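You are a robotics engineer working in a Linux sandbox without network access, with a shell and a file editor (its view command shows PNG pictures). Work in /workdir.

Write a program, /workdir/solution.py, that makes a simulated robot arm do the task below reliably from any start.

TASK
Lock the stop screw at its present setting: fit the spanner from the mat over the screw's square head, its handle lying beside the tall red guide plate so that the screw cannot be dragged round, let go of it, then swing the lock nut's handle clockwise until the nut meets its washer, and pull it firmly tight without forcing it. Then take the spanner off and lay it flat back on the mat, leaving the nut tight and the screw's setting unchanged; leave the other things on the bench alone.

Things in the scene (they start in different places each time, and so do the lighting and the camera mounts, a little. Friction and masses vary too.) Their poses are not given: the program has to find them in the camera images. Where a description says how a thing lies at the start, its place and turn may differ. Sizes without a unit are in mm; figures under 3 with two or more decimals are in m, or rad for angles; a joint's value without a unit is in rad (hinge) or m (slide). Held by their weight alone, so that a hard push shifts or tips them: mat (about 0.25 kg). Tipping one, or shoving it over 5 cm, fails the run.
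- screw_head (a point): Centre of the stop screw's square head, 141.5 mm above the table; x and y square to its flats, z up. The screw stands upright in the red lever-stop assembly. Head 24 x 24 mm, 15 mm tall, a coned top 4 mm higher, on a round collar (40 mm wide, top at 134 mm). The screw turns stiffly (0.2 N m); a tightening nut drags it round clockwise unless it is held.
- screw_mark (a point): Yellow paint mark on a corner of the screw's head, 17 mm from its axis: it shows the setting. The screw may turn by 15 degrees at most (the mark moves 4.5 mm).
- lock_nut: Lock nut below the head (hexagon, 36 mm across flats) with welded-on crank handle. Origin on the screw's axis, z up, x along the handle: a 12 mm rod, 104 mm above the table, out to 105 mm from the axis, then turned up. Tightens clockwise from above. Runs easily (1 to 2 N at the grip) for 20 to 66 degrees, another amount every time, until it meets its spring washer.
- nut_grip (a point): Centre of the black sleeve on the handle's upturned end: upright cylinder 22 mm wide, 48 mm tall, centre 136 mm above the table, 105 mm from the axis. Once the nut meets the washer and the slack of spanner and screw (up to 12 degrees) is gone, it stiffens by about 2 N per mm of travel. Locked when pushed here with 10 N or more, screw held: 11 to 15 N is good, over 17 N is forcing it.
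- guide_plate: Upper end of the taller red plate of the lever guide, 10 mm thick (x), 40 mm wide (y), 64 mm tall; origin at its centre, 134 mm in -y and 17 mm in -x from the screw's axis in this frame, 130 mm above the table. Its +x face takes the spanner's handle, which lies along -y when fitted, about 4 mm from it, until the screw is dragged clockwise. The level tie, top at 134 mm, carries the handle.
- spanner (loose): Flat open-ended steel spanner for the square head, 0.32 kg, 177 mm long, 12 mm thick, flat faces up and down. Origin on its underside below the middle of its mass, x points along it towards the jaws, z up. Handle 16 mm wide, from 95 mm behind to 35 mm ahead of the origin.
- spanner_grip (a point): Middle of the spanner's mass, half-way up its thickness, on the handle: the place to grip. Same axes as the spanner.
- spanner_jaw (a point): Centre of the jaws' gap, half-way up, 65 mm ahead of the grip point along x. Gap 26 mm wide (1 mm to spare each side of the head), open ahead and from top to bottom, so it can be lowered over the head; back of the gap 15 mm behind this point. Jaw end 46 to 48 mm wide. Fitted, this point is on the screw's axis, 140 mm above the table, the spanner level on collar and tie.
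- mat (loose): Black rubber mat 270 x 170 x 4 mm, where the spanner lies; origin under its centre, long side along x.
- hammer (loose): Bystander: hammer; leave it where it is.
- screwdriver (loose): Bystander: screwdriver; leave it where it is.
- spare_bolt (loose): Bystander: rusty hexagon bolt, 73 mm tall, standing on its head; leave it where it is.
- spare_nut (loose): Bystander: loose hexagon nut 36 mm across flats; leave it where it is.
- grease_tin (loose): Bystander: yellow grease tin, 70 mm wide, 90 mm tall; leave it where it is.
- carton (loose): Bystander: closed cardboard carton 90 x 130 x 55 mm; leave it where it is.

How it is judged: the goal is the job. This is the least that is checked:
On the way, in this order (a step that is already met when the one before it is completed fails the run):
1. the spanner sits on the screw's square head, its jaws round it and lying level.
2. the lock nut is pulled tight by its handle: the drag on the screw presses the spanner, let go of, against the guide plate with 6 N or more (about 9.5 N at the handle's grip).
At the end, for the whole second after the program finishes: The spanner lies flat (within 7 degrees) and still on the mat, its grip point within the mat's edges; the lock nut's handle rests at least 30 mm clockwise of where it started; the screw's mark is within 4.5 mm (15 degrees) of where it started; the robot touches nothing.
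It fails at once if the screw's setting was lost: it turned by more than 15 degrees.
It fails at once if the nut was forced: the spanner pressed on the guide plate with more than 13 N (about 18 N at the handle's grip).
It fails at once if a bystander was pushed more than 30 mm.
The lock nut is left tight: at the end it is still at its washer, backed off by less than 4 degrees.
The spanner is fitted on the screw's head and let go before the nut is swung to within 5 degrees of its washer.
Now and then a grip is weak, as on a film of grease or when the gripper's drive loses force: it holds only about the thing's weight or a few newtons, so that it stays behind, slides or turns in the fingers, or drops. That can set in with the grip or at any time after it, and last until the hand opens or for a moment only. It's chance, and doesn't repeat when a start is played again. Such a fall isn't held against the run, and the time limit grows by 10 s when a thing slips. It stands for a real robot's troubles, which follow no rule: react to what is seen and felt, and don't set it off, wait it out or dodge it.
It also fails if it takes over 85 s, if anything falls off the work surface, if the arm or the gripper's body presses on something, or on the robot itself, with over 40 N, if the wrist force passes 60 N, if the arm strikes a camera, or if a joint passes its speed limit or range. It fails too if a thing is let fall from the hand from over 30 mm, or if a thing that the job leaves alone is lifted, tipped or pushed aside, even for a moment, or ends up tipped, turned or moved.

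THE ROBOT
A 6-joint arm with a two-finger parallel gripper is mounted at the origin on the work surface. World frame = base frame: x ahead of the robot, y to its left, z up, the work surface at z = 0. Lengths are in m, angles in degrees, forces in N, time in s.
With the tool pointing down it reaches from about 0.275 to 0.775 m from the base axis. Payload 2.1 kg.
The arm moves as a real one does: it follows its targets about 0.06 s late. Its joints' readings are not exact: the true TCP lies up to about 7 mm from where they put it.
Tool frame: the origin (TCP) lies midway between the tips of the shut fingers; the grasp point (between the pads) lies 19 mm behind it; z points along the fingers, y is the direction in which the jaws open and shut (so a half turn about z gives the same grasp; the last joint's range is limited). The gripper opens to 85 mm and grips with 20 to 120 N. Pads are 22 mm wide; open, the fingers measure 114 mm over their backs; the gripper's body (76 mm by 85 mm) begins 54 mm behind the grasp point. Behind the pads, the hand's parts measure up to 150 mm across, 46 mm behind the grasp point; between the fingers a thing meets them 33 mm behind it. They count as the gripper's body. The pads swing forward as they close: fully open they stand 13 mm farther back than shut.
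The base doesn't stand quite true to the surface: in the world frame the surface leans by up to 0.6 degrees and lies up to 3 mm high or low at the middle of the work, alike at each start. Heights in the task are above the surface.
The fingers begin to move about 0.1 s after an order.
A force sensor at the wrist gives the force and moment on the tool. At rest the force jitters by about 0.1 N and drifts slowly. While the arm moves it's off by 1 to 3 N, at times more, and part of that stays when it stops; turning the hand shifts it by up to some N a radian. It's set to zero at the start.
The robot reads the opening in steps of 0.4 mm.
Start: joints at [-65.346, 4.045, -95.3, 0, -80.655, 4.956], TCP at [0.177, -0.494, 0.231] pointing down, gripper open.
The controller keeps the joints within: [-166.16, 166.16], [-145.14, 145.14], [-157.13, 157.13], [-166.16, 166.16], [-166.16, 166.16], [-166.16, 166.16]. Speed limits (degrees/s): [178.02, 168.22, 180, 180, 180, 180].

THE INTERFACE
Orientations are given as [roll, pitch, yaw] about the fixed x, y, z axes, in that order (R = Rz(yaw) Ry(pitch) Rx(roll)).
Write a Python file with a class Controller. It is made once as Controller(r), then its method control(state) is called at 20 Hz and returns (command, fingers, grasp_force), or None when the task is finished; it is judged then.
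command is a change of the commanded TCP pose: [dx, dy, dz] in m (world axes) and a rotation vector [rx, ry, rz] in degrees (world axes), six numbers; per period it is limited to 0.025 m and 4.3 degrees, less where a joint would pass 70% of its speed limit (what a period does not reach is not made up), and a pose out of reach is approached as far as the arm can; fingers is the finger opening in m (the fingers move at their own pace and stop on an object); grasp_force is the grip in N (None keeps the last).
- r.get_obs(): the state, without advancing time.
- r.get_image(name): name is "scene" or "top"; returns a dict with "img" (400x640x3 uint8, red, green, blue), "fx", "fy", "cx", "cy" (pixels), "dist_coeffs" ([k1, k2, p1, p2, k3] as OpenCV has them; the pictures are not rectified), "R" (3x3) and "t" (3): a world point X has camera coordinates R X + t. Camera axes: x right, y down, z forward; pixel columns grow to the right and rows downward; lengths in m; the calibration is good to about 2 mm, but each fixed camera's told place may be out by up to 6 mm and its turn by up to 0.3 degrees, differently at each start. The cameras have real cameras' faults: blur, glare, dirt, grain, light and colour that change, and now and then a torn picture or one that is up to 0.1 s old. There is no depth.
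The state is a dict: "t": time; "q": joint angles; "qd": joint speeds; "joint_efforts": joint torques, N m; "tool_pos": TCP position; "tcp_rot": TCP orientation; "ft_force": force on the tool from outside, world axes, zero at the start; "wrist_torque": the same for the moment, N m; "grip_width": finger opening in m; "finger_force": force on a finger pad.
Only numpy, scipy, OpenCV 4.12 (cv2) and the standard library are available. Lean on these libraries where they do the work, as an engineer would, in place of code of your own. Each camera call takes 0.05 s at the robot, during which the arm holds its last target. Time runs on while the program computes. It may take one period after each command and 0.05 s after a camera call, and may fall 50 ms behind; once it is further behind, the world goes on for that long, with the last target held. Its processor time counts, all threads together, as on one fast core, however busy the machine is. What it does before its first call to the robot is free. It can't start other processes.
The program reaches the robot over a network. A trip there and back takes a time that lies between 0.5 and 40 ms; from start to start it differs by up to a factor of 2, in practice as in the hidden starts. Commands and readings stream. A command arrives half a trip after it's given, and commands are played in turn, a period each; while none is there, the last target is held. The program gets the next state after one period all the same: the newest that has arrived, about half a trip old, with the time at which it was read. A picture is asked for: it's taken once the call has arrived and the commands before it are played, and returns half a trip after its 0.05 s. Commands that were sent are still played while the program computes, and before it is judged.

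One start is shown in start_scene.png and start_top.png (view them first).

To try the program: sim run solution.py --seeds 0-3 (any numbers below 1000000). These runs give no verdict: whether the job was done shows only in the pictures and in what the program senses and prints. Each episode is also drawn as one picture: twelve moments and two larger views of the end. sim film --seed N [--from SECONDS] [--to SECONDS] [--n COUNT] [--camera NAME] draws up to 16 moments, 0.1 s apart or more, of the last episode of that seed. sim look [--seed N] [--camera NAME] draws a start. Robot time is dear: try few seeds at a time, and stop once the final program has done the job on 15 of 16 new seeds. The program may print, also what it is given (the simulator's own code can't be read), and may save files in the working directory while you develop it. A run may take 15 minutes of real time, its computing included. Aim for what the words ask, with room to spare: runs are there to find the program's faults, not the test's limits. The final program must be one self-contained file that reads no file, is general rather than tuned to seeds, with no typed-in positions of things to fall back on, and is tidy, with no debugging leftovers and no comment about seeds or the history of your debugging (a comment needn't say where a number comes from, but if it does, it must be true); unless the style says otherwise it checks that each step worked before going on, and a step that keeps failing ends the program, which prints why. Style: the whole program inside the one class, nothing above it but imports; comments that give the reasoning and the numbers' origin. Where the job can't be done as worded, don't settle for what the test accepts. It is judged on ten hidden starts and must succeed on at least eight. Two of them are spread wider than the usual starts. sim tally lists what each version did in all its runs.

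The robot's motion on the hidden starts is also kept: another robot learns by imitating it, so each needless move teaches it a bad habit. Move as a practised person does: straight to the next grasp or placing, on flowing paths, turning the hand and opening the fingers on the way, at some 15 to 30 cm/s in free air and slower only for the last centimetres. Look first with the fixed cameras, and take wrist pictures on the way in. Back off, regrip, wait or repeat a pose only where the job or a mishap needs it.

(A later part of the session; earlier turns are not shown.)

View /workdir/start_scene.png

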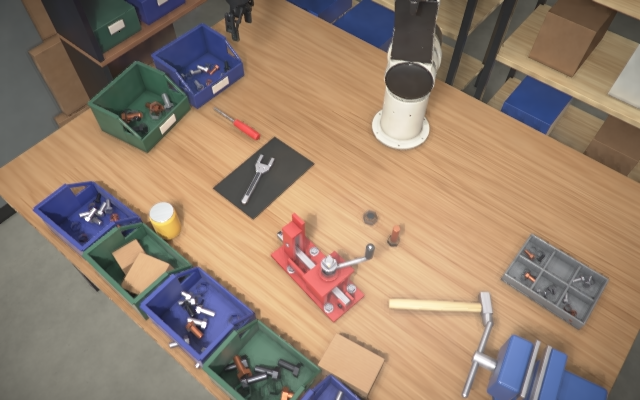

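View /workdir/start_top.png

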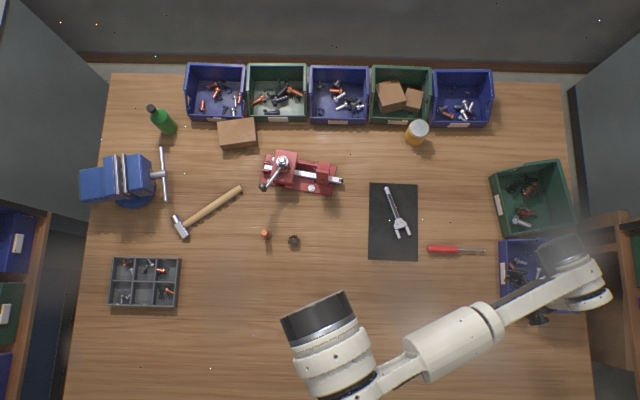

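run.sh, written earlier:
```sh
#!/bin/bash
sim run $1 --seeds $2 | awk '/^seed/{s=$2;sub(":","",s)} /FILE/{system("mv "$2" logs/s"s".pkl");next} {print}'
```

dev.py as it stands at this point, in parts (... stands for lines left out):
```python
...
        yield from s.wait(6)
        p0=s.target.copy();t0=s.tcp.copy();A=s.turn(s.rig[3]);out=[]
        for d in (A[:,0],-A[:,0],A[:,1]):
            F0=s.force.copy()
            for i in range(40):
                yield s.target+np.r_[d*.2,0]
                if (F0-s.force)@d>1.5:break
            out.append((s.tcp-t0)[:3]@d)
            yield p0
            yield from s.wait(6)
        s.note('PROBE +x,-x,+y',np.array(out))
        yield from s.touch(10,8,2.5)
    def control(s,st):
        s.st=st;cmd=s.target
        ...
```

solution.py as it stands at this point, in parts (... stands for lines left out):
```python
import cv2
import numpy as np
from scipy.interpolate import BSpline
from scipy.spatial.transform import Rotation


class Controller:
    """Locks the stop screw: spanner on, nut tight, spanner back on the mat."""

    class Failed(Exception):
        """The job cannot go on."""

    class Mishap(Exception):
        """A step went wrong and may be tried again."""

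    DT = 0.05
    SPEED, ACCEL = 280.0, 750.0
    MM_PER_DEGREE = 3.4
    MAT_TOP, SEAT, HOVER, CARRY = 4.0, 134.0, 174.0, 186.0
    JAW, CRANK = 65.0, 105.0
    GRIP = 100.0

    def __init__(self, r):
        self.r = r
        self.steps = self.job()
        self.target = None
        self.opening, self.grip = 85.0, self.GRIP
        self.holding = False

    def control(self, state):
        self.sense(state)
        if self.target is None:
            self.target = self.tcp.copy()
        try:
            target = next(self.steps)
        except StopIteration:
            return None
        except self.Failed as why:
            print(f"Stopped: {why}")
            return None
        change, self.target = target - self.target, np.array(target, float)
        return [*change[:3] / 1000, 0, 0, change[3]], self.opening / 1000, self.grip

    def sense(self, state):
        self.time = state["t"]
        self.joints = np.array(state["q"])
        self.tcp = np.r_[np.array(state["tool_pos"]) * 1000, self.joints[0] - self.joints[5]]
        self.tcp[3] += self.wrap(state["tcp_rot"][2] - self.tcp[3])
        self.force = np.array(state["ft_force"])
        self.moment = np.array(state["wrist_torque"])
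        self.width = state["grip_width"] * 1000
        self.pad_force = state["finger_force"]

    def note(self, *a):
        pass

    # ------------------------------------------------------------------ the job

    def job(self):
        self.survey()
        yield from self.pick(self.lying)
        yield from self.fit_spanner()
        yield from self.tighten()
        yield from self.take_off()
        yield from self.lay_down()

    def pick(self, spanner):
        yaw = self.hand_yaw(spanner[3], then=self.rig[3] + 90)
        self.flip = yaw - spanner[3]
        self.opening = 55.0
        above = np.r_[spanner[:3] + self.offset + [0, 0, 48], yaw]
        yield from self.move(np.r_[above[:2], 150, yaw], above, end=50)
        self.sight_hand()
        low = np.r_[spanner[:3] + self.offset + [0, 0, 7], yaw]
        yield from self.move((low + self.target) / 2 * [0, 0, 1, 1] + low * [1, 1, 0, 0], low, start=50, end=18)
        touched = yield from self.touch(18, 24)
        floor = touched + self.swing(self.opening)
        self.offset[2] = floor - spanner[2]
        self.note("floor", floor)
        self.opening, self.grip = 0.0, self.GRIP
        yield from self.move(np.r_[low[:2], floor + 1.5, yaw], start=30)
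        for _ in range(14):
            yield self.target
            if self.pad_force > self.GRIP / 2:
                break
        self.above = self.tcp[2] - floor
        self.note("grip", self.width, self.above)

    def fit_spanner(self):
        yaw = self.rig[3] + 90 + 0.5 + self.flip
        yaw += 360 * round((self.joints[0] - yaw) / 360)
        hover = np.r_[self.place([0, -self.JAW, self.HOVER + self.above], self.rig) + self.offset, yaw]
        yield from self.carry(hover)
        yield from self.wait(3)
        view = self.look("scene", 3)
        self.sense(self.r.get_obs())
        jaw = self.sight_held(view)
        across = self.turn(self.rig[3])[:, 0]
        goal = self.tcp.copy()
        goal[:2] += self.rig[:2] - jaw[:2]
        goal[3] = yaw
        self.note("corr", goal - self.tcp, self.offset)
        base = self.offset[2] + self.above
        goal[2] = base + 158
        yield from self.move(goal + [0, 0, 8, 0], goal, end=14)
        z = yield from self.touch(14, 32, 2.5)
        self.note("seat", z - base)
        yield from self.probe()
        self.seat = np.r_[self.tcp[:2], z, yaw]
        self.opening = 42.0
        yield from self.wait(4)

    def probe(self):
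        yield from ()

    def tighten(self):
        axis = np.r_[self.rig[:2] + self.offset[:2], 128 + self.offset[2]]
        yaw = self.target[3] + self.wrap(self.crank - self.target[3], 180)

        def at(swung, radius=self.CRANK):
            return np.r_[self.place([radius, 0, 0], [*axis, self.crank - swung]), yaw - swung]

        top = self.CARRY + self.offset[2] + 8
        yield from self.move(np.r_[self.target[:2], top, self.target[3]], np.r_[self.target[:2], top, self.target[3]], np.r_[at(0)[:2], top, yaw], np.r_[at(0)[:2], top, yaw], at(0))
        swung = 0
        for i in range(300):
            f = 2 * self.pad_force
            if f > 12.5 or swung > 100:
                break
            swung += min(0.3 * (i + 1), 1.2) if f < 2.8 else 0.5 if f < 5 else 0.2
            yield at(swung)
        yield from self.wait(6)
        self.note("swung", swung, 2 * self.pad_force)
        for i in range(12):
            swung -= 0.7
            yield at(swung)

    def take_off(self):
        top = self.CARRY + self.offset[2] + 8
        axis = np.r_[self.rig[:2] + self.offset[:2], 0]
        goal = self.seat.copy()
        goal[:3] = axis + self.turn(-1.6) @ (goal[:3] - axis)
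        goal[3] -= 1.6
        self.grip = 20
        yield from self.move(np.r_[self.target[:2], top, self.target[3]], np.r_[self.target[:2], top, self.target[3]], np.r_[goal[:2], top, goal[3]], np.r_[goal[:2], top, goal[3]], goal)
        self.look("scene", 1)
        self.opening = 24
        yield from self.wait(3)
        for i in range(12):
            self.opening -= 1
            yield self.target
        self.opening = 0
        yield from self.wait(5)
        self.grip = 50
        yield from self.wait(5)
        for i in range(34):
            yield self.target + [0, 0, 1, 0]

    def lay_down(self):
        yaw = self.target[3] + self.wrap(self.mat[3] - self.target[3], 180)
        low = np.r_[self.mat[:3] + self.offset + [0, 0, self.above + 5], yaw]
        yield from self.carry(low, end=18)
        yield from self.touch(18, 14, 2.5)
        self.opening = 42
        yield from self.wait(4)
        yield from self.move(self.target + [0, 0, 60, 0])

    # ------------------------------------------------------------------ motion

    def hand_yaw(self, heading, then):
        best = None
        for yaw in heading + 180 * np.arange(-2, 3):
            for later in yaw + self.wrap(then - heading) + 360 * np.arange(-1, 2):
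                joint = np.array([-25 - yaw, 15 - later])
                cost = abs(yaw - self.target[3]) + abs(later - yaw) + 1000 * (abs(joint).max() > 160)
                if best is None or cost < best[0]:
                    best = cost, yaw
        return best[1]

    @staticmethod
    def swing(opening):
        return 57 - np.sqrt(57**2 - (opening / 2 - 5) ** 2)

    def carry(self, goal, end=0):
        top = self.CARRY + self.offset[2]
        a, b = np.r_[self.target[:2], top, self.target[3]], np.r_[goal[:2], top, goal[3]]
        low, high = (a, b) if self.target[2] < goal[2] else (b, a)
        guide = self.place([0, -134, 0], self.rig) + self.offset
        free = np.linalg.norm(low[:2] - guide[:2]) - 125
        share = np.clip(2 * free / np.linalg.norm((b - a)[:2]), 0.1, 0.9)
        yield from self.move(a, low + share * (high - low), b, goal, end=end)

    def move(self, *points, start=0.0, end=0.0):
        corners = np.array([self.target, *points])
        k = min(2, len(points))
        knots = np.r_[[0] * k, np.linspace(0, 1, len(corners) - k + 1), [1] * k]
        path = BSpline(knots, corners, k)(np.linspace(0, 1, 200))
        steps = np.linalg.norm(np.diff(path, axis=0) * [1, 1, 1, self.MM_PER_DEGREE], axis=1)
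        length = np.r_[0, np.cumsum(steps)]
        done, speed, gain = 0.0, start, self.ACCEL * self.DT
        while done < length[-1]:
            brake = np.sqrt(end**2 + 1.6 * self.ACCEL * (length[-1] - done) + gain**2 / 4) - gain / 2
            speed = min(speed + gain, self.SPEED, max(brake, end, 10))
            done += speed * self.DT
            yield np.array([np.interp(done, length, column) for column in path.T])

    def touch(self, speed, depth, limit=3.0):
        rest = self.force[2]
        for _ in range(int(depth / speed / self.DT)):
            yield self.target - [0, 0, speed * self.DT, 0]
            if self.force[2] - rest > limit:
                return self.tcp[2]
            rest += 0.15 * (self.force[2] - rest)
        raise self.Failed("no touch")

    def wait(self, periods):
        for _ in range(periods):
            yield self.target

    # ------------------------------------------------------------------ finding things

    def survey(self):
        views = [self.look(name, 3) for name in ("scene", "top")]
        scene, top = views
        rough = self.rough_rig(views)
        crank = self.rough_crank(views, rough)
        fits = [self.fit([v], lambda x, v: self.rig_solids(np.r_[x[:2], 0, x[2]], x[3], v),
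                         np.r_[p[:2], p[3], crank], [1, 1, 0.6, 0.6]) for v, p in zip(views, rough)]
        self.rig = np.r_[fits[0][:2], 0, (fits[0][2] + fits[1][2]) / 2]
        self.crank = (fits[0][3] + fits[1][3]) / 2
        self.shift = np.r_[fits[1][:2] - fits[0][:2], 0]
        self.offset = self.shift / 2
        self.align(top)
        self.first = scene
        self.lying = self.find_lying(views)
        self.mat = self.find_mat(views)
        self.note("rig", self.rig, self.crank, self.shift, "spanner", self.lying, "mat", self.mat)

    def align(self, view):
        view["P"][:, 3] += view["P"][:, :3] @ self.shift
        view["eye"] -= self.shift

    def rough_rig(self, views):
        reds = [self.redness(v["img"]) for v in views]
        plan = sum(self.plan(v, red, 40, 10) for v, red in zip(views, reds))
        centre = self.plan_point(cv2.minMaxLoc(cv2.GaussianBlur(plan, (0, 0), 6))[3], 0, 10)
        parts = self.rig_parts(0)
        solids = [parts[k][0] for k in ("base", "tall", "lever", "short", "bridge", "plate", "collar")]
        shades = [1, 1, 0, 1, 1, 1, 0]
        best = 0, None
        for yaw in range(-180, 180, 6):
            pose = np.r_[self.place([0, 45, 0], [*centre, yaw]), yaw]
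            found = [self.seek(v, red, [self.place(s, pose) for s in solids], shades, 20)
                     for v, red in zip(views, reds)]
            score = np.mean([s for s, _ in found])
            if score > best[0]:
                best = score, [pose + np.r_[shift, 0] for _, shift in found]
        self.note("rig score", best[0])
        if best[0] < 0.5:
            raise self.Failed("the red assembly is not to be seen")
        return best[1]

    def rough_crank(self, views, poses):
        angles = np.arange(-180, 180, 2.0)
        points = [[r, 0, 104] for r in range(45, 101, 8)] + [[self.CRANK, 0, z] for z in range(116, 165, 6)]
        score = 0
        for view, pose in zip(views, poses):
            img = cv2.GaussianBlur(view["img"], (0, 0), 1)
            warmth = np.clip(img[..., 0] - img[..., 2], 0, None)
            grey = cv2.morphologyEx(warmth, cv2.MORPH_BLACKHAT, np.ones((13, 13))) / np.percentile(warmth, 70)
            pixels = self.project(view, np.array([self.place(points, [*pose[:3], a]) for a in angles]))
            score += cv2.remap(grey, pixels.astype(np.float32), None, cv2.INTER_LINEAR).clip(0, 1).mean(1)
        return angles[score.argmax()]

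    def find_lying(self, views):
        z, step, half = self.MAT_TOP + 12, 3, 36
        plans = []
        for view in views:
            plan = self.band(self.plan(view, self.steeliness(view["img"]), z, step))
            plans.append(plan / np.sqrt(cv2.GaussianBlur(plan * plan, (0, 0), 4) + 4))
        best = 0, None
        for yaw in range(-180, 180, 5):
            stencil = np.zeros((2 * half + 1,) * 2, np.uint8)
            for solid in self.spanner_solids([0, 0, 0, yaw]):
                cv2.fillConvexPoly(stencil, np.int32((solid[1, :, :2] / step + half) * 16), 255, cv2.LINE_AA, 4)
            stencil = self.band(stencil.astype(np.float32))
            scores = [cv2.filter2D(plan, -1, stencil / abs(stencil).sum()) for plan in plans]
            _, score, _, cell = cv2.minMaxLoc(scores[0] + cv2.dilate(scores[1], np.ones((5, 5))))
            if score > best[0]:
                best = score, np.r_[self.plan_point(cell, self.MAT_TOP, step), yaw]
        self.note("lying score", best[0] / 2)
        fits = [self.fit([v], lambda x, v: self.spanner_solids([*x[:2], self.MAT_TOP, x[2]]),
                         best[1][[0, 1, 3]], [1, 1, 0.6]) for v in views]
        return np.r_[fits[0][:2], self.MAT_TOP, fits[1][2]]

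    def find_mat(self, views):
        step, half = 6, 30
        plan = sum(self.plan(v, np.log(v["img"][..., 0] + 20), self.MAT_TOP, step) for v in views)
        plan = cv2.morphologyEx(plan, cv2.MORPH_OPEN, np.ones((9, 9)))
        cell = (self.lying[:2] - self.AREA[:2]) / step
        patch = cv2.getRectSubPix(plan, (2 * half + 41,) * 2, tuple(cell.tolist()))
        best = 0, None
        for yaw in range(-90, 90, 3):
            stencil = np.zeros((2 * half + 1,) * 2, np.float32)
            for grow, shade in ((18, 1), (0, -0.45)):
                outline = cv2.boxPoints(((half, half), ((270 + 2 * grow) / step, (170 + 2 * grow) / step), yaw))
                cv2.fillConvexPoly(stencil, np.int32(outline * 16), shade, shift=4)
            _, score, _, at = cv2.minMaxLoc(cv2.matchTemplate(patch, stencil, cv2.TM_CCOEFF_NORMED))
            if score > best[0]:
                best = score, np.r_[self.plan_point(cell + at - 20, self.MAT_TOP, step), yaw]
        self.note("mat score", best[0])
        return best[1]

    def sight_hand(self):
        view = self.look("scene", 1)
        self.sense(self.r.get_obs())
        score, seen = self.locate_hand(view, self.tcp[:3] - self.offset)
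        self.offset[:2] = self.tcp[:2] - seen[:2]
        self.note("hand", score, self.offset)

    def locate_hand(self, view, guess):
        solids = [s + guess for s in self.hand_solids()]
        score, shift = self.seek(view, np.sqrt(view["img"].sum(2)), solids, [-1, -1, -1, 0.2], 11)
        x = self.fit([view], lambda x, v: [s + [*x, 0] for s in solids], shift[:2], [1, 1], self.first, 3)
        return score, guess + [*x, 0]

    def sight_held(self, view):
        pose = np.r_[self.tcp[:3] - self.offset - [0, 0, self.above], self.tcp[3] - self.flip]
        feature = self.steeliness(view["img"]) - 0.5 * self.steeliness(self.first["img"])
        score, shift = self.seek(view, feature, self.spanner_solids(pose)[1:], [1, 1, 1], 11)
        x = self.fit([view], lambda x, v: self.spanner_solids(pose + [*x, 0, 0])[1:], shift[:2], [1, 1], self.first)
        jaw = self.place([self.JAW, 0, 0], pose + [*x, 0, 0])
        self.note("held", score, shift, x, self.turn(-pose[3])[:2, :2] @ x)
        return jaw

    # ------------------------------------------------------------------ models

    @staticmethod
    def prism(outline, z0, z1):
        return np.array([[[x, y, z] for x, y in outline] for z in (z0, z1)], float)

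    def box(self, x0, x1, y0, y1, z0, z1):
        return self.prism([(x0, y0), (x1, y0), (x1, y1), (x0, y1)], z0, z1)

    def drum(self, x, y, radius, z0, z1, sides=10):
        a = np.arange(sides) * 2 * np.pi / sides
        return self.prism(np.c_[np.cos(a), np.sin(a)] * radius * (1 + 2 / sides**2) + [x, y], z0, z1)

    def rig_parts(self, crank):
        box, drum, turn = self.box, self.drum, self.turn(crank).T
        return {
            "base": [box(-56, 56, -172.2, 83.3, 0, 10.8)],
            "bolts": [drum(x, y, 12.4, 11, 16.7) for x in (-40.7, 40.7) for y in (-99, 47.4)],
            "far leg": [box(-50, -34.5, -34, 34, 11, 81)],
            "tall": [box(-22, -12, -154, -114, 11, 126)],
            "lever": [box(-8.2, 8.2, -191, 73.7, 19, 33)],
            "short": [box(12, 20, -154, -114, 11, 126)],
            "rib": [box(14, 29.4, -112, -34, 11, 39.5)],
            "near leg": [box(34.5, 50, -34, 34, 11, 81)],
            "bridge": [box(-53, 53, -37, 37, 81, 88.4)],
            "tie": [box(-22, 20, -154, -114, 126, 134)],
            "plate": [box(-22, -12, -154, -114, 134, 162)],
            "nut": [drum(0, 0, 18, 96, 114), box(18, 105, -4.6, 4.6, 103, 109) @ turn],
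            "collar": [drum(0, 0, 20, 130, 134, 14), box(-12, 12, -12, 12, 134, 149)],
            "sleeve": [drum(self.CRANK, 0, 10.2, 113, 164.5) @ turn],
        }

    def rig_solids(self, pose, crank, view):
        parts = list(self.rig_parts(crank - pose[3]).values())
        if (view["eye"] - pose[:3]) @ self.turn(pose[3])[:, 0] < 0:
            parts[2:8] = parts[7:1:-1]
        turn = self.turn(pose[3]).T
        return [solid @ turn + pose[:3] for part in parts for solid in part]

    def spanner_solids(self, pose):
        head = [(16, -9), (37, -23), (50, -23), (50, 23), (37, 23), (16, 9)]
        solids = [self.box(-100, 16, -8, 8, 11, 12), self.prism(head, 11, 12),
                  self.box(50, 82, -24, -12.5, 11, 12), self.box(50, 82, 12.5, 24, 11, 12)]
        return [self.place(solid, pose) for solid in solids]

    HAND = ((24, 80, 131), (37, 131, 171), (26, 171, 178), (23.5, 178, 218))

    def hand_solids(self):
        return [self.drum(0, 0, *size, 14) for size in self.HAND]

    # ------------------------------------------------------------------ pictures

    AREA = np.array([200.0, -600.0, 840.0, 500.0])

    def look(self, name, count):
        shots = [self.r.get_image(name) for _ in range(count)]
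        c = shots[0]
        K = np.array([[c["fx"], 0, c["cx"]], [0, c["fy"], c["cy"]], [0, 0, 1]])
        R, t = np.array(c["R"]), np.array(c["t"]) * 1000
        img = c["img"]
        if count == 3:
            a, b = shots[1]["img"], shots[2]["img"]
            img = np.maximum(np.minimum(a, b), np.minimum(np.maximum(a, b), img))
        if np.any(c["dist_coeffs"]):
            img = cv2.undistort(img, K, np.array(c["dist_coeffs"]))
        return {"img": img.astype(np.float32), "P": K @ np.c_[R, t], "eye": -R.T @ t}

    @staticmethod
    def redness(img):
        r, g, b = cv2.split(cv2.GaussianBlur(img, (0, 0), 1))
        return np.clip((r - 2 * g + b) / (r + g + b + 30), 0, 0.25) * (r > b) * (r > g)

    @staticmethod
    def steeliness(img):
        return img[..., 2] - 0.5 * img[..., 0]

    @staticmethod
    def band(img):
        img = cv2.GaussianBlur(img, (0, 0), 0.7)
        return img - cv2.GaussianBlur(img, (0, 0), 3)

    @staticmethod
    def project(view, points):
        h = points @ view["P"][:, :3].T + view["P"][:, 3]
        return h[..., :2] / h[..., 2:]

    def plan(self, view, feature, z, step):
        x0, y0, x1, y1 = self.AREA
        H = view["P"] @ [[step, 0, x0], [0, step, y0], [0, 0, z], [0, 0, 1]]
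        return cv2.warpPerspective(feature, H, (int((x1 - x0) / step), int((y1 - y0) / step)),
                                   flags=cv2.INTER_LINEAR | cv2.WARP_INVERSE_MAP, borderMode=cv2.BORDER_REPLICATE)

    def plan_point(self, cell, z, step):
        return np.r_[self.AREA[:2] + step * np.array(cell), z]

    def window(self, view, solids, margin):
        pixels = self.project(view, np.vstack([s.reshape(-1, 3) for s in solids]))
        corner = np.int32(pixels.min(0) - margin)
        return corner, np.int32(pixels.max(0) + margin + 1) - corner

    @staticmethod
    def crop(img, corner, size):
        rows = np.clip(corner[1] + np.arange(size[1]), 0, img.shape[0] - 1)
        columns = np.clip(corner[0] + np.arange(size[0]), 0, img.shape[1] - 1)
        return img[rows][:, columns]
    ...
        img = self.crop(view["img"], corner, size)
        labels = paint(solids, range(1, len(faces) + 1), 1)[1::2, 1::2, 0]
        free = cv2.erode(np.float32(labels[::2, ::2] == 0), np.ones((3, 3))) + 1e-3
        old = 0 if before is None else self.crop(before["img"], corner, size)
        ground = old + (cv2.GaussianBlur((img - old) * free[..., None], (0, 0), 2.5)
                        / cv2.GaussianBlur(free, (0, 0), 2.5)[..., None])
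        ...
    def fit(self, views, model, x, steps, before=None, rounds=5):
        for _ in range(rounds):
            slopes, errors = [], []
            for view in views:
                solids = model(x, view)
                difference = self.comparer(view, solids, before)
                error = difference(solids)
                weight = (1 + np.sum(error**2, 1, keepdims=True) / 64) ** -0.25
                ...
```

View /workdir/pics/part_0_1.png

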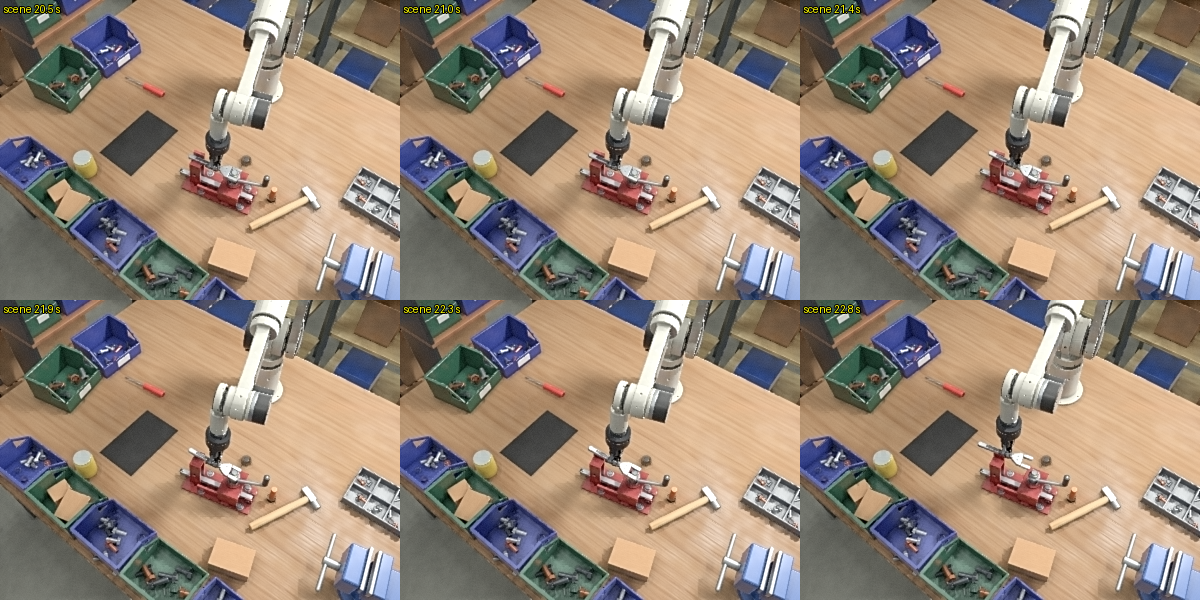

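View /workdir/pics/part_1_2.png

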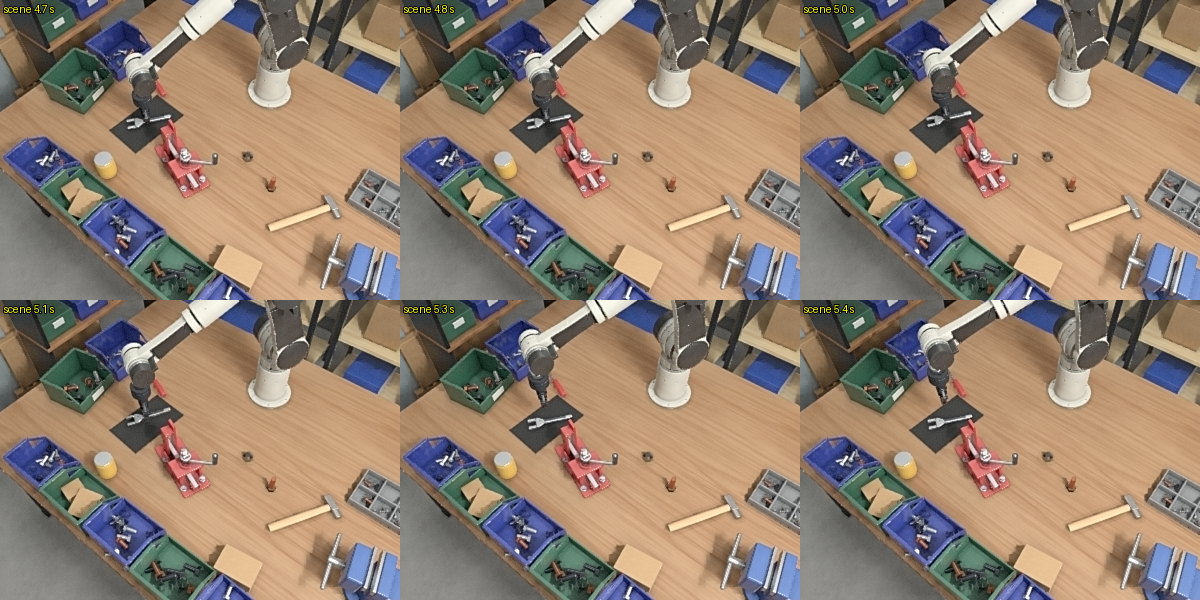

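```bash
cd /workdir; cp solution.py v1_solution.py; python3 - <<'E'
s=open('solution.py').read()
tail=s[s.index("    # ------------------------------------------------------------------ models"):]
mid=s[s.index("    def align(self"):s.index("    def find_lying(")]
mat=s[s.index("    def find_mat("):s.index("    def sight_hand(")].replace("def find_mat(self, views)","def find_mat(self, views, spanner)").replace("self.lying","spanner")
head='''import cv2
import numpy as np
from scipy.interpolate import BSpline
from scipy.optimize import differential_evolution
from scipy.spatial.transform import Rotation


class Controller:
    """Locks the stop screw: spanner on, nut tight, spanner back on the mat."""

    class Failed(Exception):
        """The job cannot go on."""

    class Mishap(Exception):
        """A step went wrong and may be tried again."""

    DT = 0.05
    SPEED, ACCEL = 280.0, 750.0
    MM_PER_DEGREE = 3.4
    MAT_TOP, SEAT, HOVER, CARRY = 4.0, 134.0, 174.0, 188.0
    JAW, CRANK = 65.0, 105.0
    FIRM, LIGHT = 100.0, 20.0
    AJAR = 44.0
    PULL = 12.6
    TRIES = 7

    def __init__(self, r):
        self.r = r
        self.steps = self.job()
        self.target = None
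        self.change = np.zeros(4)
        self.opening, self.grip = 85.0, self.FIRM
        self.holding = self.slipped = self.tight = False
        self.seat = None

    def control(self, state):
        self.sense(state)
        if self.target is None:
            self.target = self.tcp.copy()
        try:
            if self.holding and self.width < 7:
                self.holding = False
                self.last_seen = self.tcp[:3] - self.offset
                target = self.steps.throw(self.Mishap("the spanner has left the fingers"))
            else:
                if self.holding and (self.pad_force < 0.6 * self.grip or abs(self.width - self.held_width) > 1):
                    self.slipped = True
                target = next(self.steps)
        except StopIteration:
            return None
        except self.Failed as why:
            print(f"Stopped: {why}.")
            return None
        self.change, self.target = target - self.target, np.array(target, float)
        return [*self.change[:3] / 1000, 0, 0, self.change[3]], self.opening / 1000, self.grip

    def sense(self, state):
        self.time = state["t"]
        self.joints = np.array(state["q"])
        self.tcp = np.r_[np.array(state["tool_pos"]) * 1000, self.joints[0] - self.joints[5]]
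        self.tcp[3] += self.wrap(state["tcp_rot"][2] - self.tcp[3])
        self.wrench = np.r_[state["ft_force"], state["wrist_torque"]]
        self.width = state["grip_width"] * 1000
        self.pad_force = state["finger_force"]

    def note(self, *a):
        pass

    # ------------------------------------------------------------------ the job

    def job(self):
        spanner = self.survey()
        mishaps = 0
        while spanner is None or not (self.tight and self.on_mat(spanner)):
            try:
                if spanner is None:
                    spanner = yield from (self.lay_down() if self.holding else self.search())
                elif self.on_head(spanner):
                    if not self.tight:
                        yield from self.tighten()
                    yield from self.take_off()
                    spanner = yield from self.lay_down()
                else:
                    square = yield from self.pick(spanner)
                    spanner = yield from (self.fit_spanner() if square and not self.tight else self.lay_down())
            except self.Mishap as why:
                mishaps += 1
                if mishaps == self.TRIES:
                    raise self.Failed(f"too many mishaps; the last: {why}")
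                print(f"At {self.time:.1f} s: {why}.")
                spanner = None
                yield from self.brake()
        print("Done: the nut is tight and the spanner is back on the mat.")

    def pick(self, spanner):
        flat = len(spanner) == 4
        self.opening = 55.0 if flat and self.clearance(spanner, 0, 55) > 0 else 36.0
        behind = next((d for d in range(0, 90, 6) if self.clearance(spanner, d, self.opening) > 0), None)
        if behind is None:
            behind = max(range(0, 90, 6), key=lambda d: self.clearance(spanner, d, self.opening))
        spot = self.place([-behind, 0, 0], spanner)
        plan = [(spot, spanner[3])] + ([] if self.tight else [(self.rig, self.rig[3] + 90)])
        yaw = self.hand_yaw(plan, rigid=True)
        self.flip = yaw - spanner[3]
        self.note("pick", spanner, behind, self.opening, yaw)

        above = np.r_[spot + self.offset + [0, 0, 44], yaw]
        if self.opening < 55 or behind:
            over = np.r_[above[:2], max(self.CARRY, above[2] + 10), yaw]
            yield from self.move(np.r_[self.target[:2], over[2], self.target[3]], over, over - [0, 0, 10, 0], end=60)
            if (yield from self.touch(60, above[2], 6)):
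                raise self.Mishap("the way down to the spanner is blocked")
        else:
            yield from self.move(np.r_[above[:2], min(max(self.target[2] - 60, 110), 150), yaw], above, end=40)
        yield from self.move(above - [0, 0, 8, 0], start=40, end=40)
        self.sight_hand(self.look("scene", 1))
        low = np.r_[spot + self.offset + [0, 0, 7 if flat else 14], yaw]
        yield from self.move(np.r_[low[:2], (low[2] + self.target[2]) / 2, yaw], low, start=40, end=18)

        swing = self.swing(self.opening)
        touched = yield from self.touch(18, low[2] - (24 if flat else 18 + swing), 3)
        floor = self.tcp[2] + swing
        self.note("floor", touched, floor)
        if flat:
            if not touched or floor - spot[2] > 10.5:
                raise self.Mishap("the fingers did not reach the surface beside the spanner")
            self.offset[2] = floor - spot[2]
            self.opening, self.grip = 0.0, self.FIRM
        yield from self.move(np.r_[low[:2], floor + 1.5 if touched else self.target[2] + swing, yaw], start=30)
        yield from self.close() if flat else self.close_gently()
        self.above = self.tcp[2] - self.offset[2] - spot[2]
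        self.behind = behind
        self.note("grip", self.width, self.above)
        if not flat or behind:
            yield from self.ease_up(30)
            self.slipped = True
        return not self.slipped

    def close(self):
        self.opening, self.grip = 0.0, self.FIRM
        for _ in range(14):
            if self.pad_force > 0.8 * self.FIRM:
                break
            yield self.target
        if self.pad_force < 0.8 * self.FIRM or not 10 < self.width < 17:
            raise self.Mishap(f"no firm grip on the handle ({self.width:.1f} mm, {self.pad_force:.0f} N)")
        self.holding, self.slipped, self.held_width = True, False, self.width

    def close_gently(self):
        self.rest, self.grip = self.wrench, self.LIGHT
        while self.opening > 10:
            self.opening -= 6 if self.opening > 28 else 1.5
            yield self.target + self.give_way()
        for _ in range(16):
            step = self.give_way()
            if abs(step).max() < 0.07 and self.pad_force > 0.7 * self.LIGHT:
                break
            yield self.target + step
        yield from self.close()

    def ease_up(self, height):
        top, speed = self.target[2] + height, 0
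        while self.target[2] < top:
            drag = self.rest[2] - self.wrench[2]
            if drag > 30:
                raise self.Mishap("the spanner is caught")
            speed = min(speed + 12, np.interp(drag, [5, 9], [90, 20]))
            yield self.target + self.give_way() + [0, 0, speed * self.DT, 0]

    def fit_spanner(self):
        yaw = self.reachable(self.rig, self.rig[3] + 90.5 + self.flip)
        hover = self.place([0, -self.JAW, self.HOVER + self.above], self.rig) + self.offset
        for target in self.carry(np.r_[hover, yaw]):
            if self.slipped:
                raise self.Mishap("the spanner has shifted in the fingers")
            yield target
        yield from self.wait(3)
        jaw = self.sight_held(self.look("scene", 3))
        across, along, _ = self.turn(self.rig[3]).T
        base = self.offset[2] + self.above
        goal = np.r_[self.tcp[:2] + (self.rig[:3] - jaw - self.BIAS * across)[:2], base + 155, yaw]
        yield from self.move(goal + [0, 0, 10, 0], goal, end=16)
        side = 0
        for _ in range(7):
            touched = yield from self.touch(16, base + self.SEAT - 7, 2.5)
            self.note("seat", touched, self.tcp[2] - base)
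            if not touched:
                raise self.Mishap("the spanner met neither collar nor tie")
            if self.tcp[2] < base + self.SEAT + 7:
                break
            load = 0
            for _ in range(3):
                yield self.target
                load += (self.wrench - self.rest) / 3
            push, roll = load[:3] @ across, load[3:] @ along + 0.183 * load[:3] @ across
            side = np.sign(push) if abs(push) > 1.2 else side or -np.sign(roll)
            self.note("rim", push, load[2], -1000 * roll / load[2], side)
            yield self.target + [0, 0, 2, 0]
            yield self.target + np.r_[1.1 * side * across - 0.4 * along, 0]
            yield from self.wait(2)
        else:
            raise self.Mishap("the jaws will not go over the head")
        yield from self.probe()
        self.offset += across * ((self.tcp[:3] - self.offset - self.rig[:3]) @ across)
        self.note("offset", self.offset)
        yield from self.let_go()
        return self.seated_pose()

    BIAS = 1.0

    def probe(self):
        yield from ()

    def let_go(self):
        self.holding, self.opening = False, self.AJAR
        self.last_seen = self.tcp[:3] - self.offset
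        self.target[2] += 0
        yield from self.wait(3)

    def tighten(self):
        axis = self.rig[:3] + self.offset + [0, 0, 142]
        lag = np.degrees((self.AJAR - 22) / 2 / self.CRANK)
        start = self.crank
        yaw = self.hand_yaw([(self.rig, start), (self.rig, start - 90)], rigid=True)

        def at(swung):
            turned = max(swung - lag, 0)
            return np.r_[self.place([self.CRANK, swung - swung, 0], [*axis, start - swung]), yaw - turned]

        self.opening, self.grip = self.AJAR, self.FIRM
        yield from self.hop(at(0))
        if self.pad_force > 2:
            raise self.Mishap("a finger has come down on the nut's handle")
        if not self.sight_seated(self.look("scene", 1)):
            raise self.Mishap("the spanner is not seen on the head")

        swung = step = 0.0
        rest = self.wrench[:3]
        while True:
            felt = (self.wrench[:3] - rest) @ self.turn(start - swung + lag)[:, 1]
            pull = max(2 * self.pad_force, felt - 3)
            if pull < 3 and felt < 4:
                rest = rest + 0.2 * (self.wrench[:3] - rest)
            if pull >= self.PULL:
                break
            if swung > lag + 95:
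                raise self.Failed("the nut does not come tight")
            step = min(step + 0.4, 2.0, 0.1 + 0.075 * (self.PULL - pull) if pull > 4 else 2.0 if pull < 2.6 else 1.1)
            swung += step
            yield at(swung)
        yield from self.wait(4)
        self.note("swung", swung, 2 * self.pad_force, felt)
        if swung - lag < 20:
            raise self.Failed("the nut's handle is blocked before it can have reached the washer")
        self.tight, self.crank = True, start - swung + lag + 3
        yield from self.move(at(swung - 7))

    def take_off(self):
        pose = self.seated_pose()
        yaw = self.hand_yaw([(pose, pose[3])])
        self.opening, self.above, self.behind = 36.0, 1.5, 0
        yield from self.hop(np.r_[self.place([-2, 0, self.above], pose) + self.offset, yaw])
        yield from self.close_gently()
        yield from self.ease_up(26)

    def lay_down(self):
        yaw = self.hand_yaw([(self.mat, self.mat[3])])
        low = np.r_[self.mat[:3] + self.offset + [0, 0, self.above], yaw]
        heading = self.target[3] - self.flip
        low[:3] -= self.behind * self.turn(yaw - self.flip)[:, 0]
        for target in self.carry(low + [0, 0, 6, 0], end=16):
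            if self.slipped and target[2] < low[2] + 110 and np.linalg.norm(target[:2] - low[:2]) < 40:
                break
            yield target
        if self.slipped:
            yield from self.settle(low)
        elif not (yield from self.touch(16, low[2] - 8, 9)):
            raise self.Mishap("the spanner did not meet the mat")
        self.note("laid", self.tcp[2] - low[2], self.slipped)
        yield from self.let_go()
        yield from self.move(np.r_[self.target[:2], low[2] + 125, yaw])
        spanner = self.find_below()
        if spanner is None:
            raise self.Mishap("the spanner is not seen where it was laid")
        return spanner

    def settle(self, low):
        yield from self.move(low + [0, 0, 75, 0], start=np.linalg.norm(self.change[:3]) / self.DT, end=60)
        self.rest, self.grip = self.wrench, 35.0
        for _ in range(140):
            load, height = self.wrench[2] - self.rest[2], self.tcp[2] - low[2]
            if load > 10 and height < 12 or height < -10:
                return
            speed = np.interp(height, [12, 25], [16, 60]) * np.clip((14 - load) / 10, -0.3, 1)
            yield self.target + self.give_way() * [3, 3, 0, 0] * (load > 2) - [0, 0, speed * self.DT, 0]

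    def search(self):
        self.opening = max(self.AJAR, self.opening)
        yield from self.move(np.r_[self.target[:2], max(self.target[2], self.CARRY), self.target[3]])
        if np.linalg.norm(self.last_seen[:2] - self.seated_pose()[:2]) < 30:
            if self.sight_seated(self.look("scene", 3)):
                return self.seated_pose()
        else:
            spanner = self.find_below()
            if spanner is not None:
                return spanner
        aside = np.r_[self.place([420, 0, 230], [0, 0, 0, -55]), 0]
        aside[3] = self.hand_yaw([(aside, self.target[3])])
        yield from self.move(aside)
        return self.find_fallen([self.look("scene", 3), self.align(self.look("top", 3))])

    def seated_pose(self):
        yaw = self.rig[3] + 90 - (1.5 if self.tight else 0)
        return np.r_[self.place([-self.JAW, 0, self.SEAT], [*self.rig[:3], yaw]), yaw]

    def on_head(self, spanner):
        return np.array_equal(spanner, self.seated_pose())

    def on_mat(self, spanner):
        ends = (self.place([[-85, 0, 0], [70, 0, 0]], spanner) - self.mat[:3]) @ self.turn(self.mat[3])
        return len(spanner) == 4 and np.all(abs(ends[:, :2]) < [135, 85])

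    # ------------------------------------------------------------------ motion

    @staticmethod
    def base_angle(place):
        return np.degrees(np.arctan2(place[1], place[0])) + 5

    def reachable(self, place, yaw):
        return self.base_angle(place) + self.wrap(yaw - self.base_angle(place))

    def hand_yaw(self, plan, rigid=False):
        def cost(first):
            yaws = [first] + [self.reachable(place, first + heading - plan[0][1]) for place, heading in plan[1:]]
            beyond = sum(abs(self.base_angle(place) - yaw) > 156 for (place, _), yaw in zip(plan, yaws))
            return abs(np.diff([self.target[3], *yaws])).sum() + 1000 * beyond

        return min(plan[0][1] + 180 * np.arange(-3, 4), key=cost)

    @staticmethod
    def swing(opening):
        return 57 - np.sqrt(57**2 - (opening / 2 - 5) ** 2)

    def hop(self, goal):
        top = self.CARRY + 10 + self.offset[2]
        yield from self.move(np.r_[self.target[:2], top, self.target[3]], np.r_[goal[:2], top, goal[3]], goal)

    def carry(self, goal, end=0):
        top = self.CARRY + self.offset[2] + (35 if self.slipped else 0)
        if np.linalg.norm(goal[:2] - self.target[:2]) < 100 and goal[2] < self.SEAT:
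            top = self.target[2] + 10
        a, b = np.r_[self.target[:2], top, self.target[3]], np.r_[goal[:2], top, goal[3]]
        low, high = (a, b) if self.target[2] < goal[2] else (b, a)
        guide = self.place([0, -134, 0], self.rig) + self.offset
        free = np.linalg.norm(low[:2] - guide[:2]) - 125
        share = np.clip(2 * free / (np.linalg.norm((b - a)[:2]) + 1), 0.1, 0.9)
        start = max(self.change[2], 0) / self.DT
        yield from self.move(a, low + share * (high - low), b, goal, start=start, end=end)

    def move(self, *points, start=0.0, end=0.0):
        corners = np.array([self.target, *points])
        k = min(2, len(points))
        knots = np.r_[[0] * k, np.linspace(0, 1, len(corners) - k + 1), [1] * k]
        path = BSpline(knots, corners, k)(np.linspace(0, 1, 200))
        steps = np.linalg.norm(np.diff(path, axis=0) * [1, 1, 1, self.MM_PER_DEGREE], axis=1)
        length = np.r_[0, np.cumsum(steps)]
        done, speed, gain = 0.0, start, self.ACCEL * self.DT
        while done < length[-1]:
            brake = np.sqrt(end**2 + 1.6 * self.ACCEL * (length[-1] - done) + gain**2 / 4) - gain / 2
            speed = min(speed + gain, self.SPEED, max(brake, end, 10))
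            done += speed * self.DT
            yield np.array([np.interp(done, length, column) for column in path.T])

    def brake(self):
        while abs(self.change).max() > 1:
            yield self.target + 0.6 * self.change

    def touch(self, speed, bottom, limit):
        self.rest = self.wrench
        while self.target[2] > bottom:
            yield self.target - [0, 0, speed * self.DT, 0]
            load = self.wrench[2] - self.rest[2]
            if load > limit:
                return True
            if load < 1:
                self.rest = self.rest + 0.25 * (self.wrench - self.rest)
        return False

    def give_way(self):
        load = self.wrench - self.rest
        return np.clip(np.r_[0.08 * load[:2], 0, 0.6 * load[5]], -0.8, 0.8)

    def wait(self, periods):
        for _ in range(periods):
            yield self.target

    def clearance(self, spanner, behind, opening):
        relief = np.zeros((300, 300), np.float32)
        for solid in sorted(sum(self.rig_parts(self.crank - self.rig[3]).values(), []), key=lambda s: s[1, 0, 2]):
            cv2.fillConvexPoly(relief, np.int32(solid[1, :, :2] / 2 + 150.5), solid[1, 0, 2])
        relief = cv2.dilate(relief, np.ones((5, 5)))
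        half = opening / 2
        levels = [(11, half - 2, half + 8, 2), (12, half, half + 22, 30), (19, 0, half + 42, 55), (39, 0, 43, 73)]
        underside = [[x, side * y, z] for dx, y0, y1, z in levels for x in np.linspace(-dx, dx, 9)
                     for y in np.linspace(y0, y1, 7) for side in (-1, 1)]
        hand = self.place(underside, [*self.place([-behind, 0, 0], spanner), spanner[3]])
        cells = np.clip(np.int32((hand - self.rig[:3]) @ self.turn(self.rig[3]) / 2 + 150.5), 0, 299)
        return (hand[:, 2] - relief[cells[:, 1], cells[:, 0]]).min()

    # ------------------------------------------------------------------ finding things

    def survey(self):
        views = [self.look(name, 3) for name in ("scene", "top")]
        rough = self.rough_rig(views)
        crank = self.rough_crank(views, rough)
        fits = [self.fit([v], lambda x, v: self.rig_solids(np.r_[x[:2], 0, x[2]], x[3], v),
                         np.r_[p[:2], p[3], crank], [1, 1, 0.6, 0.6]) for v, p in zip(views, rough)]
        self.rig = np.r_[fits[0][:2], 0, (fits[0][2] + fits[1][2]) / 2]
        self.crank = (fits[0][3] + fits[1][3]) / 2
        self.shift = np.r_[fits[1][:2] - fits[0][:2], 0]
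        self.offset = self.shift / 2
        self.align(views[1])
        score, spanner = self.find_lying(views)
        if score < 0.45:
            raise self.Failed("the spanner is not to be seen")
        self.mat = self.find_mat(views, spanner)
        self.empty = [self.erase(view, self.spanner_solids(spanner)) for view in views]
        self.last_seen = spanner[:3]
        self.note("rig", self.rig, self.crank, self.shift, "spanner", score, spanner, "mat", self.mat)
        return spanner

    def erase(self, view, solids):
        mask = np.zeros(view["img"].shape[:2], np.uint8)
        for solid in solids:
            cv2.fillConvexPoly(mask, np.int32(self.project(view, solid[1]) + 0.5), 1)
        return np.float32(cv2.inpaint(np.uint8(view["img"]), cv2.dilate(mask, np.ones((7, 7))), 3, cv2.INPAINT_TELEA))

'''
mid=mid.replace('''        view["eye"] -= self.shift\n''','''        view["eye"] -= self.shift\n        return view\n''')
new='''    def find_lying(self, views, near=None):
        step, half = 3, 36
        plans = []
        for view in views:
            plan = self.band(self.plan(view, self.steeliness(view["img"]), self.MAT_TOP + 12, step))
            plans.append(plan / np.sqrt(cv2.GaussianBlur(plan * plan, (0, 0), 4) + 4))
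        corner = np.zeros(2, int)
        if near is not None:
            corner = np.int32((near[:2] - self.AREA[:2]) / step) - 60
            plans = [self.crop(plan, corner, (120, 120)) for plan in plans]
        solids = self.spanner_solids([0, 0, 0, 0])
        best = 0, np.zeros(4)
        for yaw in range(-180, 180, 5):
            stencil, turn = np.zeros((2 * half + 1,) * 2, np.uint8), self.turn(yaw)[:2].T
            for solid in solids:
                cv2.fillConvexPoly(stencil, np.int32((solid[1] @ turn / step + half) * 16), 255, cv2.LINE_AA, 4)
            stencil = self.band(np.float32(stencil))
            scores = [cv2.filter2D(plan, -1, stencil / abs(stencil).sum(), borderType=cv2.BORDER_CONSTANT)
                      for plan in plans]
            total = scores[0] + sum(cv2.dilate(score, np.ones((5, 5))) for score in scores[1:])
            _, score, _, cell = cv2.minMaxLoc(total / len(views))
            if score > best[0]:
                best = score, np.r_[self.plan_point(corner + cell, self.MAT_TOP, step), yaw]
        fits = [self.fit([v], lambda x, v: self.spanner_solids([*x[:2], self.MAT_TOP, x[2]]),
                         best[1][[0, 1, 3]], [1, 1, 0.6]) for v in views]
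        return best[0], np.r_[fits[0][:2], self.MAT_TOP, fits[-1][2]]

    def find_below(self):
        score, spanner = self.find_lying([self.look("scene", 3)], self.last_seen)
        self.note("below", score, spanner, self.last_seen)
        if score < 0.55 or np.linalg.norm(spanner[:2] - self.last_seen[:2]) > 70:
            return None
        if min(self.clearance(spanner, behind, 16) for behind in (-65, 0, 85)) < 0:
            return None
        return self.lying(spanner)

    def lying(self, spanner):
        on_mat = np.all(abs((spanner[:3] - self.mat[:3]) @ self.turn(self.mat[3]))[:2] < [135, 85])
        self.last_seen = spanner[:3]
        return np.r_[spanner[:2], self.MAT_TOP if on_mat else 0, spanner[3]]

    def novelty(self, view, empty):
        def clues(img):
            img = cv2.GaussianBlur(img, (0, 0), 0.8)
            return self.steeliness(img), (img[..., 0] - img[..., 2]) / (img.sum(2) + 40)

        gain = np.median(empty[::8, ::8] / (view["img"][::8, ::8] + 1), (0, 1))
        (steel, warmth), (old_steel, old_warmth) = clues(view["img"] * gain), clues(empty)
        new = np.clip((steel - old_steel) / 50 + (old_warmth - warmth) / 0.25, 0, 1)
        return cv2.GaussianBlur(new, (0, 0), 1) - cv2.GaussianBlur(new, (0, 0), 8)

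    def find_fallen(self, views):
        maps = [self.novelty(view, empty) for view, empty in zip(views, self.empty)]
        points = np.array([[x, y, 8] for x in range(-96, 82, 5) for y in range(-22, 23, 4)
                           if abs(y) < np.interp(x, [16, 37], [8, 23]) and (x < 50 or abs(y) > 13)], float)

        def misfit(poses):
            poses = np.atleast_2d(poses.T)
            turns = Rotation.from_euler("ZY", poses[:, 3:], degrees=True).as_matrix()
            placed = points @ turns.transpose(0, 2, 1) + poses[:, None, :3]
            seen = [cv2.remap(m, np.float32(self.project(v, placed)), None, cv2.INTER_LINEAR).mean(1)
                    for v, m in zip(views, maps)]
            return -(np.mean(seen, 0) + np.min(seen, 0)) / 2

        x, y, _ = self.last_seen
        runs = [differential_evolution(misfit, [(x - 170, x + 170), (y - 170, y + 170), (-6, 165),
                                                (yaw - 60, yaw + 60), (-65, 65)],
                                       popsize=16, maxiter=90, tol=0.003, recombination=0.9, polish=False,
                                       vectorized=True, updating="deferred", seed=0)
                for yaw in range(0, 360, 60)]
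        best = min(runs, key=lambda run: run.fun)
        pose = best.x
        self.note("fallen", pose, np.array([run.fun for run in runs]))
        if best.fun > -0.15:
            raise self.Mishap("the spanner is not to be seen")
        self.last_seen = pose[:3]
        if np.linalg.norm(pose[:3] - self.seated_pose()[:3]) < 15 and self.sight_seated(views[0]):
            return self.seated_pose()
        return self.lying(pose) if pose[2] < 10 and abs(pose[4]) < 5 else pose

'''
sight='''    def sight_hand(self, view):
        self.sense(self.r.get_obs())
        guess = self.tcp[:3] - self.offset
        solids = self.hand_solids(guess)
        score, shift = self.seek(view, np.sqrt(view["img"].sum(2)), solids, [-1, -1, 0.2, 0.2, -1], 11)
        if score > 0.15:
            self.offset[:2] -= self.fit([view], lambda x, v: [s + [*x, 0] for s in solids],
                                        shift[:2], [1, 1], self.empty[:1], 3)
        self.note("hand", score, self.offset)

    def sight_spanner(self, view, pose, reach):
        feature = self.steeliness(view["img"]) - 0.5 * self.steeliness(self.empty[0])
        score, shift = self.seek(view, feature, self.spanner_solids(pose)[1:], [1, 1, 1], reach)
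        x = self.fit([view], lambda x, v: self.spanner_solids(pose + [*x, 0, 0])[1:], shift[:2], [1, 1], self.empty[:1])
        return score, np.r_[x, 0]

    def sight_held(self, view):
        self.sight_hand(view)
        pose = np.r_[self.tcp[:3] - self.offset - [0, 0, self.above], self.tcp[3] - self.flip]
        score, shift = self.sight_spanner(view, pose, 10)
        ahead, aside, _ = shift @ self.turn(pose[3])
        self.note("held", score, ahead, aside)
        if score < 0.5 or abs(aside) > 6 or not -12 < ahead < 20 or self.slipped:
            raise self.Mishap("the spanner does not sit squarely in the fingers")
        return self.place([self.JAW, 0, 0], pose) + shift

    def sight_seated(self, view):
        score, shift = self.sight_spanner(view, self.seated_pose(), 6)
        across, along, _ = shift @ self.turn(self.rig[3])
        self.note("seated", score, across, along)
        return score > 0.4 and abs(across) < 3.5 and -6 < along < 4

'''
tail=tail.replace('''self.crop(before["img"], corner, size)''','''self.crop(before, corner, size)''').replace("for view in views:\n                solids = model","for view, old in zip(views, before or [None] * len(views)):\n                solids = model").replace("self.comparer(view, solids, before)","self.comparer(view, solids, old)")
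open('solution.py','w').write(head+mid+new+mat+sight+tail)
s=open('dev.py').read()
s=s.replace("F0=s.force.copy()","F0=s.wrench[:3].copy()").replace("F0-s.force","F0-s.wrench[:3]").replace("s.touch(10,8,2.5)","s.touch(10,s.target[2]-8,2.5)")
open('dev.py','w').write(s)
E
./run.sh dev.py 0,2,3,5
```

```text
seed 0: ran (25.75 s, 0.98 s of it while the program computed)
  peaks (forces smoothed over 0.04 s; joint_speed as a share of its limit): {'wrist_N': 23.44, 'joint_speed': 0.22}
  printed:
    0.00 rig score 0.72
    0.00 mat score 0.65
    0.00 rig [582.73 209.58   0.    13.23] 123.8 [10.57 -1.2   0.  ] spanner 0.87 [ 561.56 -200.39    4.      4.7 ] mat [ 549.56 -188.39    4.      3.  ]
    0.00 pick [ 561.56 -200.39    4.      4.7 ] 0 55.0 4.7
    3.92 hand 0.28 [ 4.29 -2.5   0.  ]
    4.97 floor True 4.85
    5.38 grip 12.8 2.06
    8.22 hand 0.34 [ 6.15 -2.07  0.85]
    8.22 held 0.82 6.5 0.0
    9.97 seat True 133.83
    13.12 PROBE +x,-x,+y [1.4  0.97 3.42]
    13.47 offset [ 6.01 -2.1   0.85]
    14.93 seated 0.8 0.67 -1.05
    16.98 swung 43.59 12.83 14.02
    23.13 laid 0.83 False
    24.13 below 0.75 [ 547.13 -182.83    4.      2.08] [ 549.81 -188.83    6.33]
    Done: the nut is tight and the spanner is back on the mat.
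seed 2: ran (25.18 s, 0.91 s of it while the program computed)
  peaks (forces smoothed over 0.04 s; joint_speed as a share of its limit): {'wrist_N': 27.39, 'joint_speed': 0.28}
  printed:
    0.00 rig score 0.71
    0.00 mat score 0.64
    0.00 rig [550.38  -2.04   0.   -21.7 ] 120.66 [  3.44 -10.29   0.  ] spanner 0.8 [ 452.49 -299.72    4.    -37.27] mat [ 458.49 -293.72    4.     -6.  ]
    0.00 pick [ 452.49 -299.72    4.    -37.27] 0 55.0 -37.27
    3.27 hand 0.34 [-0.03 -6.46  0.  ]
    4.32 floor True 4.39
    4.72 grip 12.8 2.03
    7.47 hand 0.34 [ -5.79 -13.5    0.39]
    7.47 held 0.78 5.11 2.45
    9.22 seat True 133.93
    12.43 PROBE +x,-x,+y [0.87 1.46 3.72]
    12.78 offset [ -3.61 -14.36   0.39]
    14.38 seated 0.77 0.78 -0.12
    16.82 swung 55.84 12.91 10.53
    22.62 laid 0.91 False
    23.62 below 0.81 [ 461.14 -289.13    4.     -6.99] [ 458.77 -294.17    6.41]
    Done: the nut is tight and the spanner is back on the mat.
seed 3: ran (25.91 s, 1.03 s of it while the program computed)
  peaks (forces smoothed over 0.04 s; joint_speed as a share of its limit): {'wrist_N': 22.79, 'joint_speed': 0.46}
  printed:
    0.00 rig score 0.77
    0.00 mat score 0.62
    0.00 rig [611.9   96.22   0.     0.11] 137.01 [-3.59 -5.74  0.  ] spanner 0.81 [ 516.59 -199.34    4.   -164.01] mat [ 516.59 -241.34    4.      3.  ]
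    0.00 pick [ 516.59 -199.34    4.   -164.01] 0 55.0 15.99
    3.92 hand 0.37 [-5.44 -3.3   0.  ]
    4.97 floor True 4.47
    5.38 grip 12.8 2.0
    8.13 hand 0.35 [-4.93 -7.02  0.47]
    8.13 held 0.72 4.94 0.17
    9.88 seat True 134.29
    13.28 PROBE +x,-x,+y [1.4  0.97 4.41]
    13.58 offset [-4.94 -7.02  0.47]
    15.18 seated 0.71 -0.26 -2.1
    17.28 swung 46.08 12.9 10.53
    23.28 laid 0.55 False
    24.28 below 0.75 [ 520.83 -241.65    4.   -176.26] [ 516.98 -241.65    6.05]
    Done: the nut is tight and the spanner is back on the mat.
seed 5: ran (25.74 s, 0.97 s of it while the program computed)
  peaks (forces smoothed over 0.04 s; joint_speed as a share of its limit): {'wrist_N': 24.26, 'joint_speed': 0.2}
  printed:
    0.00 rig score 0.73
    0.00 mat score 0.64
    0.00 rig [466.88 201.67   0.   -13.79] 113.56 [-3.79  0.92  0.  ] spanner 0.78 [ 487.26 -252.26    4.    -17.5 ] mat [ 505.26 -288.26    4.     -6.  ]
    0.00 pick [ 487.26 -252.26    4.    -17.5 ] 0 55.0 -17.5
    3.51 hand 0.38 [-3.62  0.28  0.  ]
    4.56 floor True 4.42
    4.96 grip 12.8 2.0
    7.92 hand 0.34 [-2.08 -0.9   0.42]
    7.92 held 0.81 3.0 0.68
    9.67 seat True 133.14
    12.92 PROBE +x,-x,+y [1.48 0.63 4.45]
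    13.27 offset [-1.56 -1.03  0.42]
    14.82 seated 0.77 0.44 -1.12
    16.87 swung 41.26 12.79 11.68
    23.12 laid 1.82 False
    24.12 below 0.81 [ 508.08 -286.37    4.     -6.81] [ 505.65 -288.81    7.32]
    Done: the nut is tight and the spanner is back on the mat.
seed 0 drawn, picture: /workdir/pics/film_29_0.png
seed 2 drawn, picture: /workdir/pics/film_29_2.png
seed 3 drawn, picture: /workdir/pics/film_29_3.png
seed 5 drawn, picture: /workdir/pics/film_29_5.png
4 run
```

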